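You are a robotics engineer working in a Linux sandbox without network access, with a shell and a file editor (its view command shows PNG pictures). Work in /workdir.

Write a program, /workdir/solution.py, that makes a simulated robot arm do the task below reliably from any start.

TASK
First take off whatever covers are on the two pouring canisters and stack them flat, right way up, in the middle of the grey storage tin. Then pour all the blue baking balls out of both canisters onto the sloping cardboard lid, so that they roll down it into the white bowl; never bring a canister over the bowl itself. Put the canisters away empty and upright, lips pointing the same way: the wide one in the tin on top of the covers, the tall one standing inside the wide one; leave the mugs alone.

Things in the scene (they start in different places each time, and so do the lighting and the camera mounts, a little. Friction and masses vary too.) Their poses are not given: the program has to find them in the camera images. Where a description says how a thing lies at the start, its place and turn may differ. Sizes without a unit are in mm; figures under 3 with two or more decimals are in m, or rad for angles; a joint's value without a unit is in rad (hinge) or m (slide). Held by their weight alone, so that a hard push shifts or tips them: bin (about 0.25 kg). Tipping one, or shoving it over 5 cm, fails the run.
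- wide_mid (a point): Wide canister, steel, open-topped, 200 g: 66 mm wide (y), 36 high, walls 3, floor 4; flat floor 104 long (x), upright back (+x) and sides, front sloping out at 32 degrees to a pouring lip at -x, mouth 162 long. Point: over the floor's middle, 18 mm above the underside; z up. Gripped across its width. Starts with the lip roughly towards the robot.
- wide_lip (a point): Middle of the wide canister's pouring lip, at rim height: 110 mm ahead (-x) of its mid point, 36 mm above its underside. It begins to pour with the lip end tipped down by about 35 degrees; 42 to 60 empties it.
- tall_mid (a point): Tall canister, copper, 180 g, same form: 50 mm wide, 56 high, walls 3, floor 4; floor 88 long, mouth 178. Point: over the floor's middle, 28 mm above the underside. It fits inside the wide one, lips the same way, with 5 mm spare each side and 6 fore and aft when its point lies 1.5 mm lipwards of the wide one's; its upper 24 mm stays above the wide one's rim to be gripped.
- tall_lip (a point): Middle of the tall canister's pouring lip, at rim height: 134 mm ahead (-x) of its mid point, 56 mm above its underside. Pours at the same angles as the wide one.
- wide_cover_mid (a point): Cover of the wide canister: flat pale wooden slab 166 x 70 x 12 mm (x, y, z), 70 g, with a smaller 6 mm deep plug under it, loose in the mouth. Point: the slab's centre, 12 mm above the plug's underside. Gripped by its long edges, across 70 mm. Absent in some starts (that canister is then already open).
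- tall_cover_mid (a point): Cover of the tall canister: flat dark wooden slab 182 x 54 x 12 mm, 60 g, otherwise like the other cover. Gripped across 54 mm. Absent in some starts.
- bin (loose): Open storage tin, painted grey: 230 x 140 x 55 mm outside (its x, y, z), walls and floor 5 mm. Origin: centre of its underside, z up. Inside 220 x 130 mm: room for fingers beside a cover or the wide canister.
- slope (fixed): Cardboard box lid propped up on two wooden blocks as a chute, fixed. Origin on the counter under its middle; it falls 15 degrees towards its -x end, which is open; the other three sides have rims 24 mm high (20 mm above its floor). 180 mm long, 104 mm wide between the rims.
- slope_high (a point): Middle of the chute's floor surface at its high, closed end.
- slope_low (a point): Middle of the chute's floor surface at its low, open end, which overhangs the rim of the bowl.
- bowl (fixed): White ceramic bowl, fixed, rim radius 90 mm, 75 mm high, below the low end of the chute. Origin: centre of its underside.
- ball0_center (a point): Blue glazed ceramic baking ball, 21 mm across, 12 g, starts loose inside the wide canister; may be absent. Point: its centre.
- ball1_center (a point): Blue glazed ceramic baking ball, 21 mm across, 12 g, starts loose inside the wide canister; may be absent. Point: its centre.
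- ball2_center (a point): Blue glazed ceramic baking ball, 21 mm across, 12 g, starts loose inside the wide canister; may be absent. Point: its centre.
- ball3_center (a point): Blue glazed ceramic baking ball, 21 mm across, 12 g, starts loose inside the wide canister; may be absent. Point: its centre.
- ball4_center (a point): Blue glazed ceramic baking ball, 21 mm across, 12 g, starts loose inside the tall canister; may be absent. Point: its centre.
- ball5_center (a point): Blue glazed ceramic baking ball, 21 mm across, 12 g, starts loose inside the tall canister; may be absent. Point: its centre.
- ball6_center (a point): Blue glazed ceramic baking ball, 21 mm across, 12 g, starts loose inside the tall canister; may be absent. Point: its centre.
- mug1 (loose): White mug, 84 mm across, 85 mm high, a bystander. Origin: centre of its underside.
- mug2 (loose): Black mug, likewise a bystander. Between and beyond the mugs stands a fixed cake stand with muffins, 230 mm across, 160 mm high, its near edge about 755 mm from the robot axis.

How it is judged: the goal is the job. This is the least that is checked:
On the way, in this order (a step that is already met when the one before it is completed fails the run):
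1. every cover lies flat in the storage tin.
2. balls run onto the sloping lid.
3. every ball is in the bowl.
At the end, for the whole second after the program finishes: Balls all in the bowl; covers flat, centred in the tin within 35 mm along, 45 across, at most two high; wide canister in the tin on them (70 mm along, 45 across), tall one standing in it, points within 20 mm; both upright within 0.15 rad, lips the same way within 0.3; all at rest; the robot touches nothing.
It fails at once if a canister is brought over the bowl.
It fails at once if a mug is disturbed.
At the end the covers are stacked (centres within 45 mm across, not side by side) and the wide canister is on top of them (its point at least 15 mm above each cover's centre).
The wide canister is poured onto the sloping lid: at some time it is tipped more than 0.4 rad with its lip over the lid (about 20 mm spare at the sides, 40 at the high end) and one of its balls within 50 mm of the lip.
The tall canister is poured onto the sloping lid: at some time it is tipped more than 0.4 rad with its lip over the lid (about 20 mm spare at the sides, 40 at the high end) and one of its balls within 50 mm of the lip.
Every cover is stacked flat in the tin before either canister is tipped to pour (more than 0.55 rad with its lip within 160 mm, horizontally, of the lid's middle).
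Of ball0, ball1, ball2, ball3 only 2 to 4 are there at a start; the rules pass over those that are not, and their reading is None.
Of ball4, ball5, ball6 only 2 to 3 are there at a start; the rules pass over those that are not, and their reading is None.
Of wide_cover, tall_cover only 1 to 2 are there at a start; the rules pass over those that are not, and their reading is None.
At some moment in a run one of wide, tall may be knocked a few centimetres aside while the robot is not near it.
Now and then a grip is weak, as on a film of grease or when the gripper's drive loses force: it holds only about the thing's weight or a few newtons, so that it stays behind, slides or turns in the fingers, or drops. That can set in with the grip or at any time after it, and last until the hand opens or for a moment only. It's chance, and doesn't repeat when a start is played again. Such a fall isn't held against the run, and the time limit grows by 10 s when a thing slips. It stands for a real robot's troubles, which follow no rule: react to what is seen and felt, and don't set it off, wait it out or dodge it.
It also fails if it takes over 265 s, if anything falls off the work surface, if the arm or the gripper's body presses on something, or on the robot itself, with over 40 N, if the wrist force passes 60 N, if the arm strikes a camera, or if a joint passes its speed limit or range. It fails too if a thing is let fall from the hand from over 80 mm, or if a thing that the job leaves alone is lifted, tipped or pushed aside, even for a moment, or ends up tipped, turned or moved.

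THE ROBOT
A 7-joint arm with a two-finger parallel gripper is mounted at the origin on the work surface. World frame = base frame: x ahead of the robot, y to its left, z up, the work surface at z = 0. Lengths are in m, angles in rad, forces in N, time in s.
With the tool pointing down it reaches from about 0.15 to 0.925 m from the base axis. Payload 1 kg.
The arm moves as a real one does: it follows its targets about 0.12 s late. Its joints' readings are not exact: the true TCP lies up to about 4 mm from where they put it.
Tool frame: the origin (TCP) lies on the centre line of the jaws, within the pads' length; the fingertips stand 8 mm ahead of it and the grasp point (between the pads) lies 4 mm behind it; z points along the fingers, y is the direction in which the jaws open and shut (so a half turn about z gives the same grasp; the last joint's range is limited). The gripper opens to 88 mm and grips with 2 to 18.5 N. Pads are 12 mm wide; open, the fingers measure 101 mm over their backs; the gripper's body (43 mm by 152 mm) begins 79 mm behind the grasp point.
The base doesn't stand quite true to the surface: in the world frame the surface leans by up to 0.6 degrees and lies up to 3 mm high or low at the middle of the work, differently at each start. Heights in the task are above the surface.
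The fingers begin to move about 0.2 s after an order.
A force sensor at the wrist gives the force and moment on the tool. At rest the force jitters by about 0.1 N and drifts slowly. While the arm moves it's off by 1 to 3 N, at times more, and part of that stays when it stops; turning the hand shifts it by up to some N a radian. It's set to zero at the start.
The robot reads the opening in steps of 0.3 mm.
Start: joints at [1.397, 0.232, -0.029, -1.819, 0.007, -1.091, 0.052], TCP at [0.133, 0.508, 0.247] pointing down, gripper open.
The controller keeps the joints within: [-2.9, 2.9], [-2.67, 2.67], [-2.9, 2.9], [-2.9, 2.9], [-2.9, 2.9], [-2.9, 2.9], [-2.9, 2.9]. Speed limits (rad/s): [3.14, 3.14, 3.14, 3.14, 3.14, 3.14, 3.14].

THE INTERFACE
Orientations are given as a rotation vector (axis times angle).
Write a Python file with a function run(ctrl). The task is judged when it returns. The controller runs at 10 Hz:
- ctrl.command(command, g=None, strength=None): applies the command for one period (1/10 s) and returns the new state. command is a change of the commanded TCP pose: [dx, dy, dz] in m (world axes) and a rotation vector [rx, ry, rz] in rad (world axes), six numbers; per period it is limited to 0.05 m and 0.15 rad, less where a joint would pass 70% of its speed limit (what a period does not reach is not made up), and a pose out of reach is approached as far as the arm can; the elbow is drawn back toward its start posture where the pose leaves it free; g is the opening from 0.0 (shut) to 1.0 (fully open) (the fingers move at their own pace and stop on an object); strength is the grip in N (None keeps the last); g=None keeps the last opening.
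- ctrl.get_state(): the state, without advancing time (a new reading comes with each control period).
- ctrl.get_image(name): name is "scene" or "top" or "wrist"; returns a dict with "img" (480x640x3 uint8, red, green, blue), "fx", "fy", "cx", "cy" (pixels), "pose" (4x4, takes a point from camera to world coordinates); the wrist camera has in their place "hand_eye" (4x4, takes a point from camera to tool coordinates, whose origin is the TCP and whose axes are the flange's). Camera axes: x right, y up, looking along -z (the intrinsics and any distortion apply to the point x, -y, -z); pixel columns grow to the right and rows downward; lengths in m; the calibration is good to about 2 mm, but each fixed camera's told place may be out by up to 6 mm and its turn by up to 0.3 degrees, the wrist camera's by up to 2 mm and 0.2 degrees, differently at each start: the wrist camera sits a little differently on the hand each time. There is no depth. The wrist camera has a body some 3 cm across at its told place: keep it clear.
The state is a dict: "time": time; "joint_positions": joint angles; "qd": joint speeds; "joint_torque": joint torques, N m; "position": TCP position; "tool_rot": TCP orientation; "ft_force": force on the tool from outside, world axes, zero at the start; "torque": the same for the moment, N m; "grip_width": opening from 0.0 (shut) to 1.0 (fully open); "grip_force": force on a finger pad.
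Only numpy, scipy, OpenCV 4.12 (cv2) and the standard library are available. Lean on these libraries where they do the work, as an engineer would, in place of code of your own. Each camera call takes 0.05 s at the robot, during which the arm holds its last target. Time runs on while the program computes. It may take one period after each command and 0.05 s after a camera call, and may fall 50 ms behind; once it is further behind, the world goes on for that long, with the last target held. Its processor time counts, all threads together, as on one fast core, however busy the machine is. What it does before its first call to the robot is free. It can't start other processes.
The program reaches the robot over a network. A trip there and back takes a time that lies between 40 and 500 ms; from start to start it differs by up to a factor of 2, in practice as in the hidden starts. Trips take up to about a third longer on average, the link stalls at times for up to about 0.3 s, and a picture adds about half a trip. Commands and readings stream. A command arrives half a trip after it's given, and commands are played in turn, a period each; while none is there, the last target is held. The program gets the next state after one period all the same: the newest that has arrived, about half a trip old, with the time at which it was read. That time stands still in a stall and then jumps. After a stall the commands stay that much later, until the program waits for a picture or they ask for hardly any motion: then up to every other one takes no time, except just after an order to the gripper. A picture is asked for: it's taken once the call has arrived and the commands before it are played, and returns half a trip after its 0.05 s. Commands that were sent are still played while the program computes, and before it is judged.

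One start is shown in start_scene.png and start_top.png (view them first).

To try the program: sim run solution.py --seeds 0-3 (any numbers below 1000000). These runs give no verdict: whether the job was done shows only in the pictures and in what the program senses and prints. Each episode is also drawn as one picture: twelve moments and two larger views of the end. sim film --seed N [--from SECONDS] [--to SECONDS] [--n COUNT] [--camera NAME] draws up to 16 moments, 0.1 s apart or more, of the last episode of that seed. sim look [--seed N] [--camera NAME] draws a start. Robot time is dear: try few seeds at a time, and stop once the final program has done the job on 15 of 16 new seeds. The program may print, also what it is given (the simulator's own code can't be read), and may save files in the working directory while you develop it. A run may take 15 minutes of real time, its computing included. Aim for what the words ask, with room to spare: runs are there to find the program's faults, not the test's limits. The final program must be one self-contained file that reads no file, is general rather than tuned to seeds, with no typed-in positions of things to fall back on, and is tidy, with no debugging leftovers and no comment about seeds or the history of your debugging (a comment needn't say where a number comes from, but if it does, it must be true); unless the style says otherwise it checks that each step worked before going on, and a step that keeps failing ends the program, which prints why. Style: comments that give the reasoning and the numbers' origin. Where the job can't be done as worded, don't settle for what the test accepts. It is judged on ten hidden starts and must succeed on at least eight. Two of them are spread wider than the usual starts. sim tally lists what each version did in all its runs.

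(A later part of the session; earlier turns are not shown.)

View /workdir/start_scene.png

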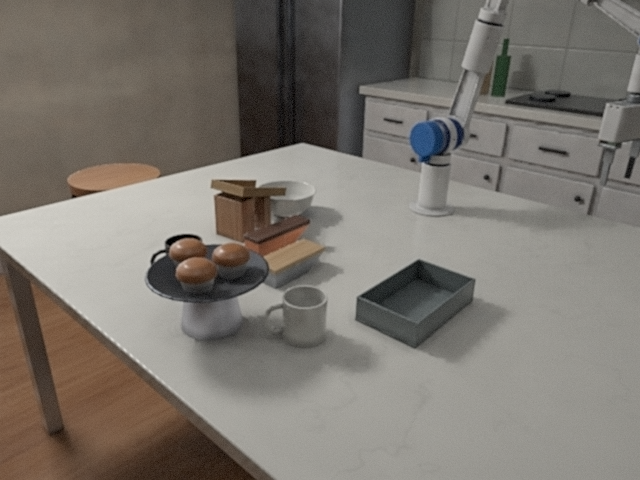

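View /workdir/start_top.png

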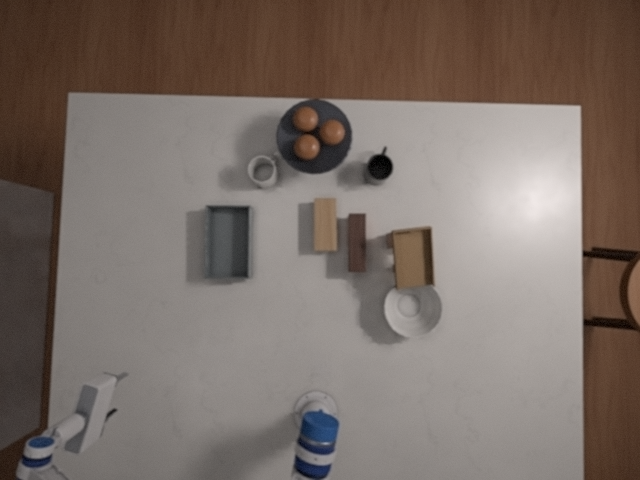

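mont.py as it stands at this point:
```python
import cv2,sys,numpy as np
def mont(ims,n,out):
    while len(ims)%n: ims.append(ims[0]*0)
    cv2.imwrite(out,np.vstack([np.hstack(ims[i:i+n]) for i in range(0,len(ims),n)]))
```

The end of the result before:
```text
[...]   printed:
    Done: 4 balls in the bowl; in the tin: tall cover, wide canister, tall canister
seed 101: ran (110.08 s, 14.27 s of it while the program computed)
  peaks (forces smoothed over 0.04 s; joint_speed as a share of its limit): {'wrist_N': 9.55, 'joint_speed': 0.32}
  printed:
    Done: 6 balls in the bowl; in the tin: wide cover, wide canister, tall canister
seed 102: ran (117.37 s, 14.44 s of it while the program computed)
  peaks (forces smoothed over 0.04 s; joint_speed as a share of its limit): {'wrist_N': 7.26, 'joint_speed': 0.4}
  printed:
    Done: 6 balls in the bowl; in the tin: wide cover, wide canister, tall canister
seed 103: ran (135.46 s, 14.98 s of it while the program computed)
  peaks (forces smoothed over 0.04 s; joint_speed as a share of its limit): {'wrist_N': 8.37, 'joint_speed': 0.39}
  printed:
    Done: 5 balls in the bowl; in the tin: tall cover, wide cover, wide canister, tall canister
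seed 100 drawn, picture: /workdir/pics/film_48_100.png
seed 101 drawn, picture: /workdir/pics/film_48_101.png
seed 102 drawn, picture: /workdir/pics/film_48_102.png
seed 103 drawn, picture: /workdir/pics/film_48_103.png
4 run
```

```bash
cd /workdir; sim run solution.py --seeds 104-109 | grep -v drawn; cat > ends.py <<'E'
import sys,glob,cv2,os,numpy as np;from mont import mont
ims=[]
for s in range(int(sys.argv[1]),int(sys.argv[2])+1):
    im=cv2.imread(max(glob.glob(f'pics/film_*_{s}.png'),key=os.path.getmtime))
    o=np.hstack([cv2.resize(im[675:1005,190:440],(333,440)),cv2.resize(im[780:1030,730:1070],(600,440),interpolation=cv2.INTER_CUBIC)]);cv2.putText(o,str(s),(5,30),0,1,(0,255,255),2);ims.append(o)
mont(ims,2,'m.png')
E
python3 ends.py 100 109
```

View /workdir/m.png

```text
seed 104: ran (112.43 s, 14.4 s of it while the program computed)
  peaks (forces smoothed over 0.04 s; joint_speed as a share of its limit): {'wrist_N': 7.48, 'joint_speed': 0.32}
  printed:
    Done: 7 balls in the bowl; in the tin: tall cover, wide canister, tall canister
seed 105: ran (152.58 s, 15.7 s of it while the program computed)
  peaks (forces smoothed over 0.04 s; joint_speed as a share of its limit): {'wrist_N': 6.99, 'joint_speed': 0.34}
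  printed:
    Trouble: only 4 of 5 balls show in the bowl.
    Trouble: only 4 of 5 balls show in the bowl.
    Trouble: only 4 of 5 balls show in the bowl.
    Trouble: only 4 of 5 balls show in the bowl.
    Stopping: it keeps going wrong: only 4 of 5 balls show in the bowl.
seed 106: stopped at 81.32 s: the force at the wrist passed 60 N (81.32 s, 15.77 s of it while the program computed)
  peaks (forces smoothed over 0.04 s; joint_speed as a share of its limit): {'wrist_N': 60.95, 'joint_speed': 0.31}
  printed:
    Trouble: the wide canister has shifted in the fingers.
    Pulling the wide canister clear of its neighbour.
seed 107: ran (131.73 s, 15.55 s of it while the program computed)
  peaks (forces smoothed over 0.04 s; joint_speed as a share of its limit): {'wrist_N': 5.99, 'joint_speed': 0.36}
  printed:
    Done: 7 balls in the bowl; in the tin: tall cover, wide cover, wide canister, tall canister
seed 108: ran (128.12 s, 26.18 s of it while the program computed)
  peaks (forces smoothed over 0.04 s; joint_speed as a share of its limit): {'wrist_N': 2.71, 'joint_speed': 0.33}
  printed:
    Trouble: the wide canister does not sit right in the tin.
    Trouble: the fingers closed to 71 mm on the wide canister.
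    Trouble: the fingers closed to 71 mm on the wide canister.
    Trouble: the fingers closed to 71 mm on the wide canister.
    Trouble: the fingers closed to 71 mm on the wide canister.
    Stopping: it keeps going wrong: the fingers closed to 71 mm on the wide canister.
seed 109: ran (109.32 s, 12.85 s of it while the program computed)
  peaks (forces smoothed over 0.04 s; joint_speed as a share of its limit): {'wrist_N': 11.28, 'joint_speed': 0.27}
  printed:
    Done: 7 balls in the bowl; in the tin: tall cover, wide canister, tall canister
6 run
```

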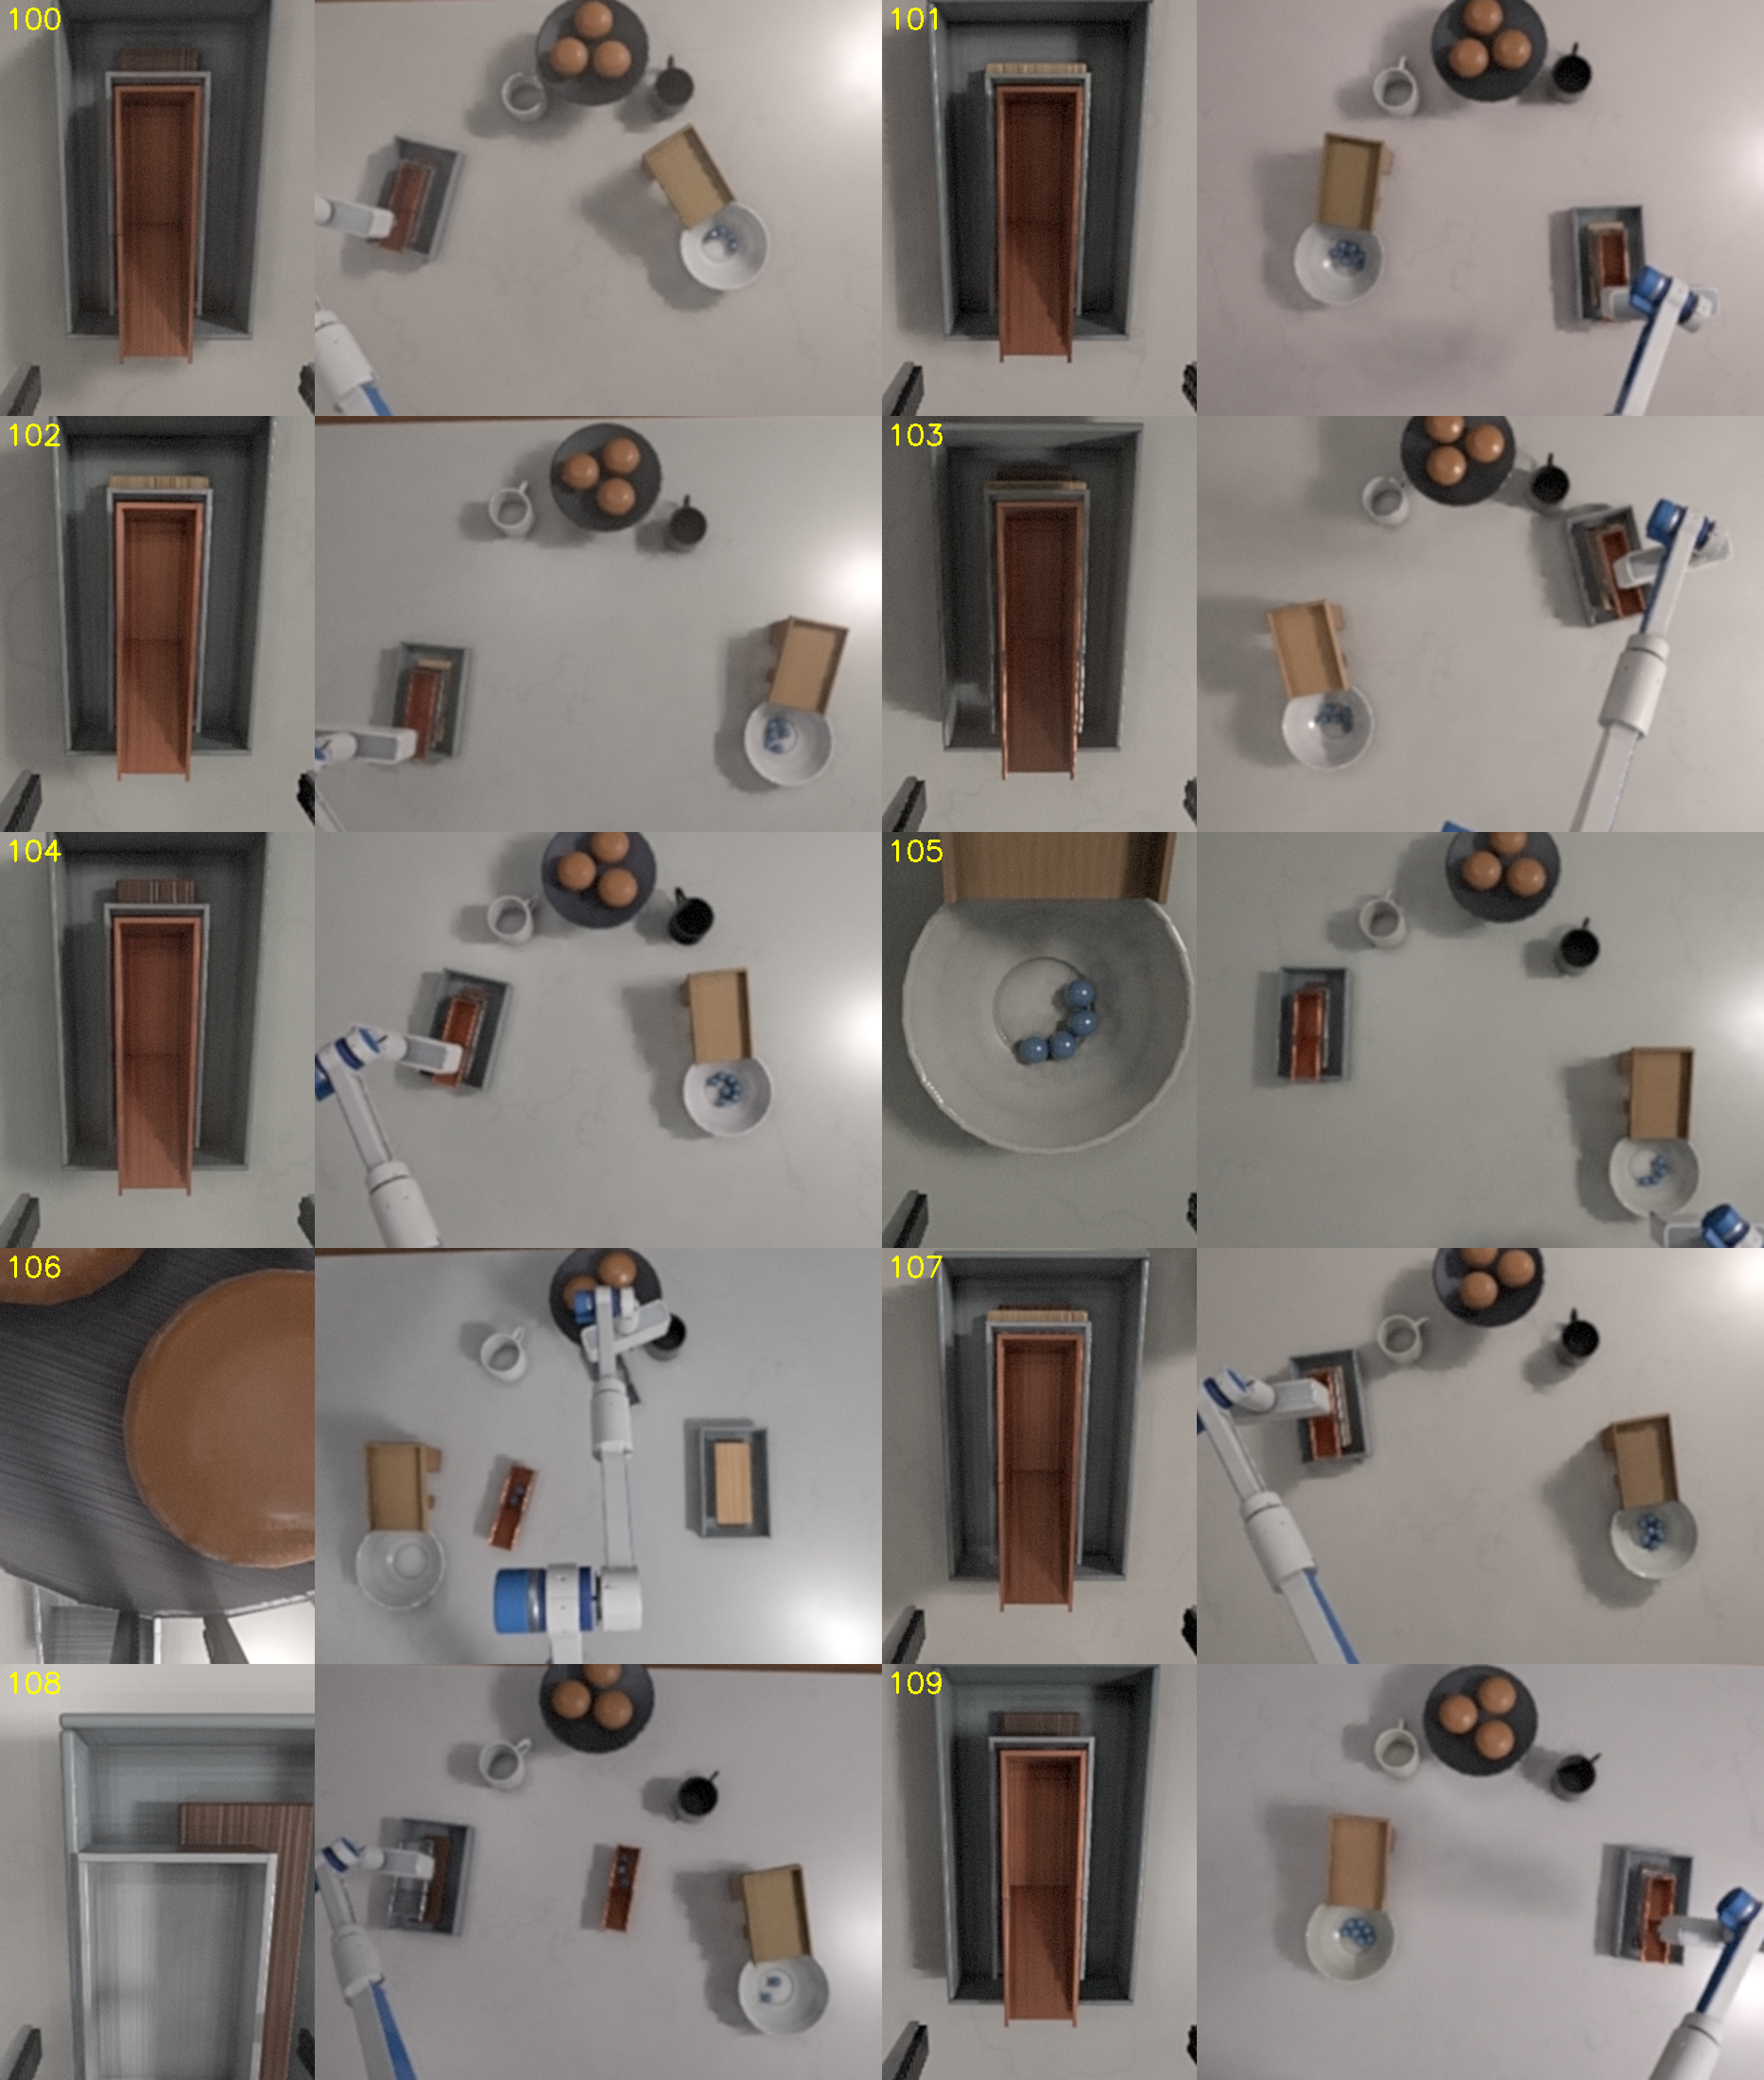

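```bash
cd /workdir; f(){ cp $(sim film "${@:2}" | sed 's/.*: //') $1; }; f a.png --seed 108 --from 58 --to 72 --n 16 --camera wrist; f b.png --seed 106 --from 51 --to 81 --n 16 --camera wrist; f c.png --seed 105 --from 30 --to 90 --n 16 --camera wrist
```

View /workdir/a.png

View /workdir/b.png

View /workdir/c.png

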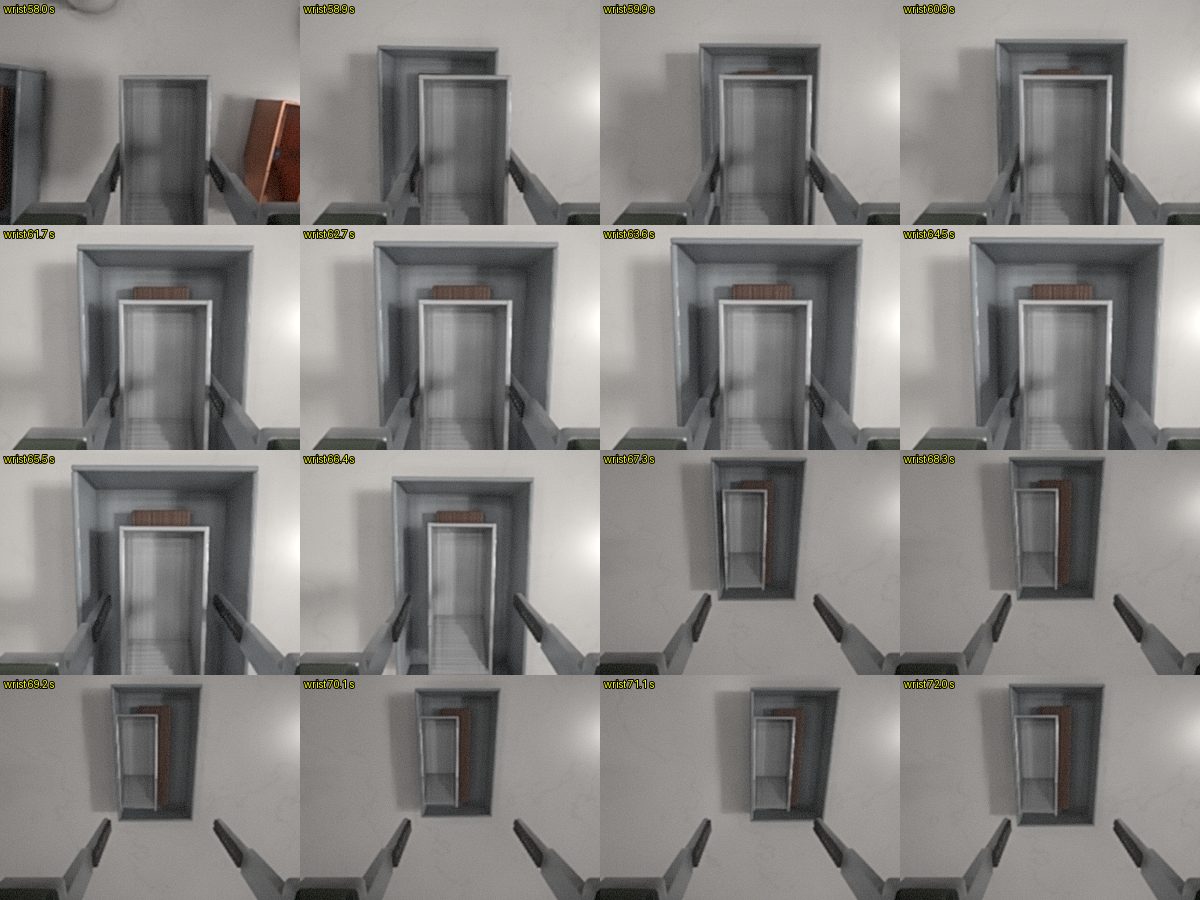

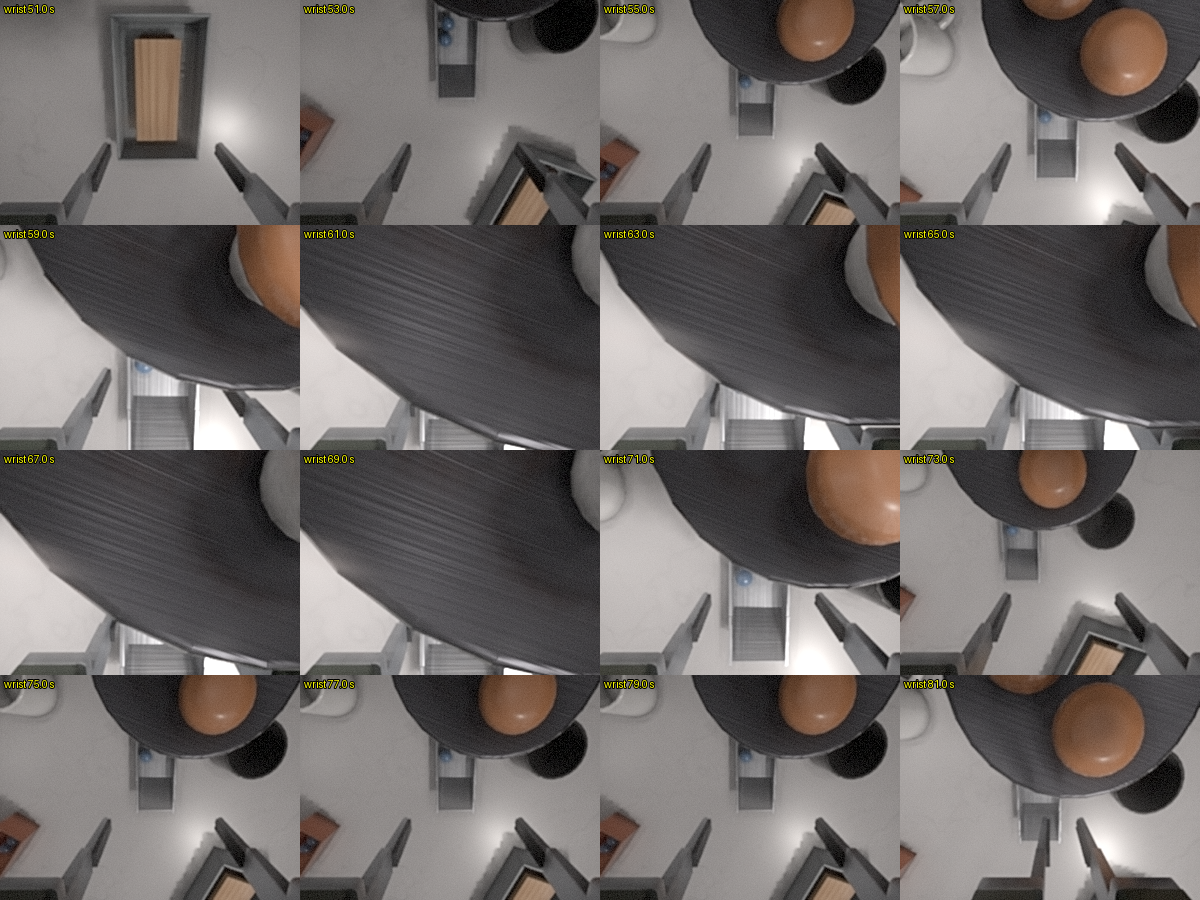

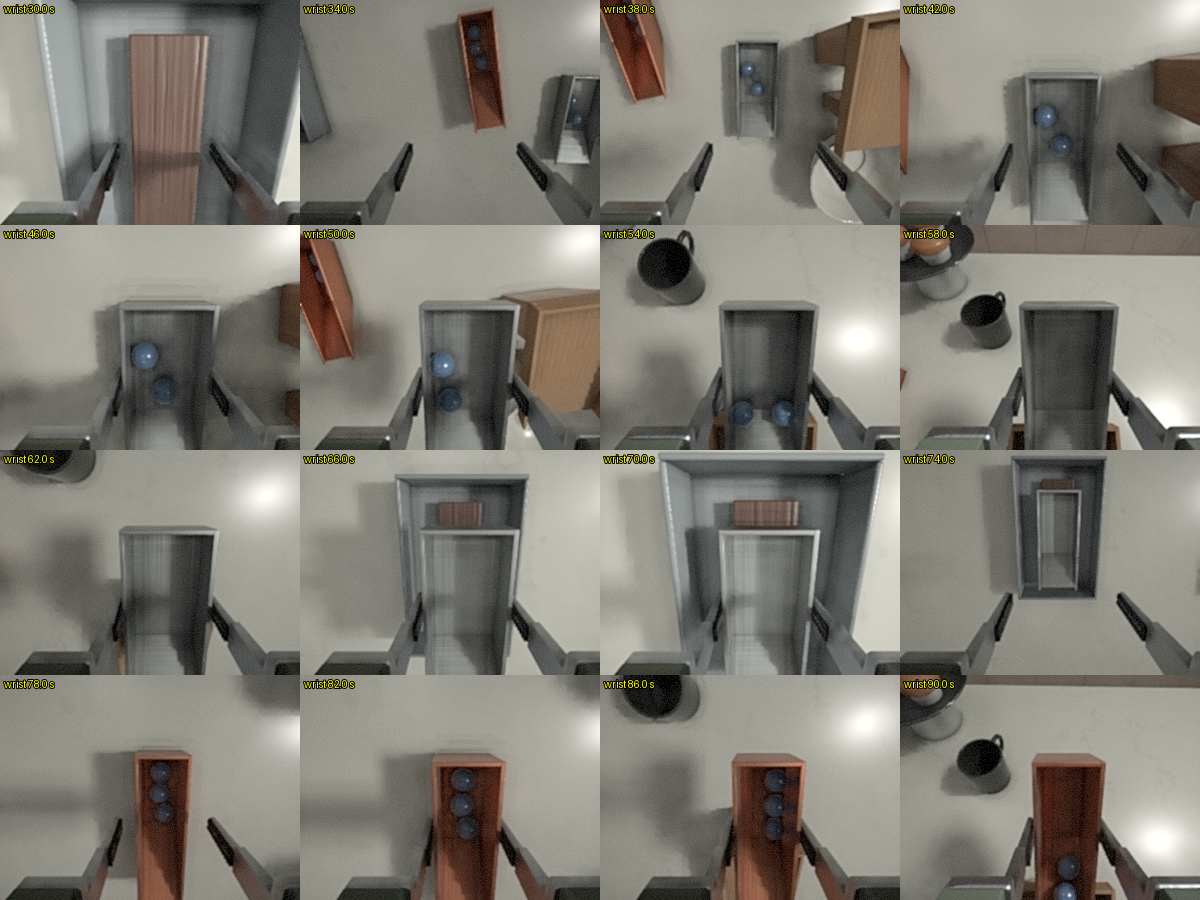

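```bash
cd /workdir; f(){ cp $(sim film "${@:2}" | sed 's/.*: //') $1; }; f a.png --seed 105 --from 54.6 --to 57.6 --n 16 --camera scene; f b.png --seed 105 --from 90.8 --to 93.8 --n 16 --camera scene;  cat > z.py <<'E'
import cv2,sys;from mont import mont
x,y,w,h=map(int,sys.argv[1:5]);ims=[]
for f in sys.argv[5:]:
    im=cv2.imread(f)
    for i in range(im.shape[0]//225):
        for j in range(4):ims.append(cv2.resize(im[i*225+y:i*225+y+h,j*300+x:j*300+x+w],None,fx=4,fy=4,interpolation=cv2.INTER_CUBIC))
mont(ims,4,'m.png')
E
python3 z.py 80 60 110 55 a.png b.png
```

View /workdir/m.png

```bash
cd /workdir; cp $(ls -t pics/film_*_105.png|head -1) m2.png
```

View /workdir/m2.png

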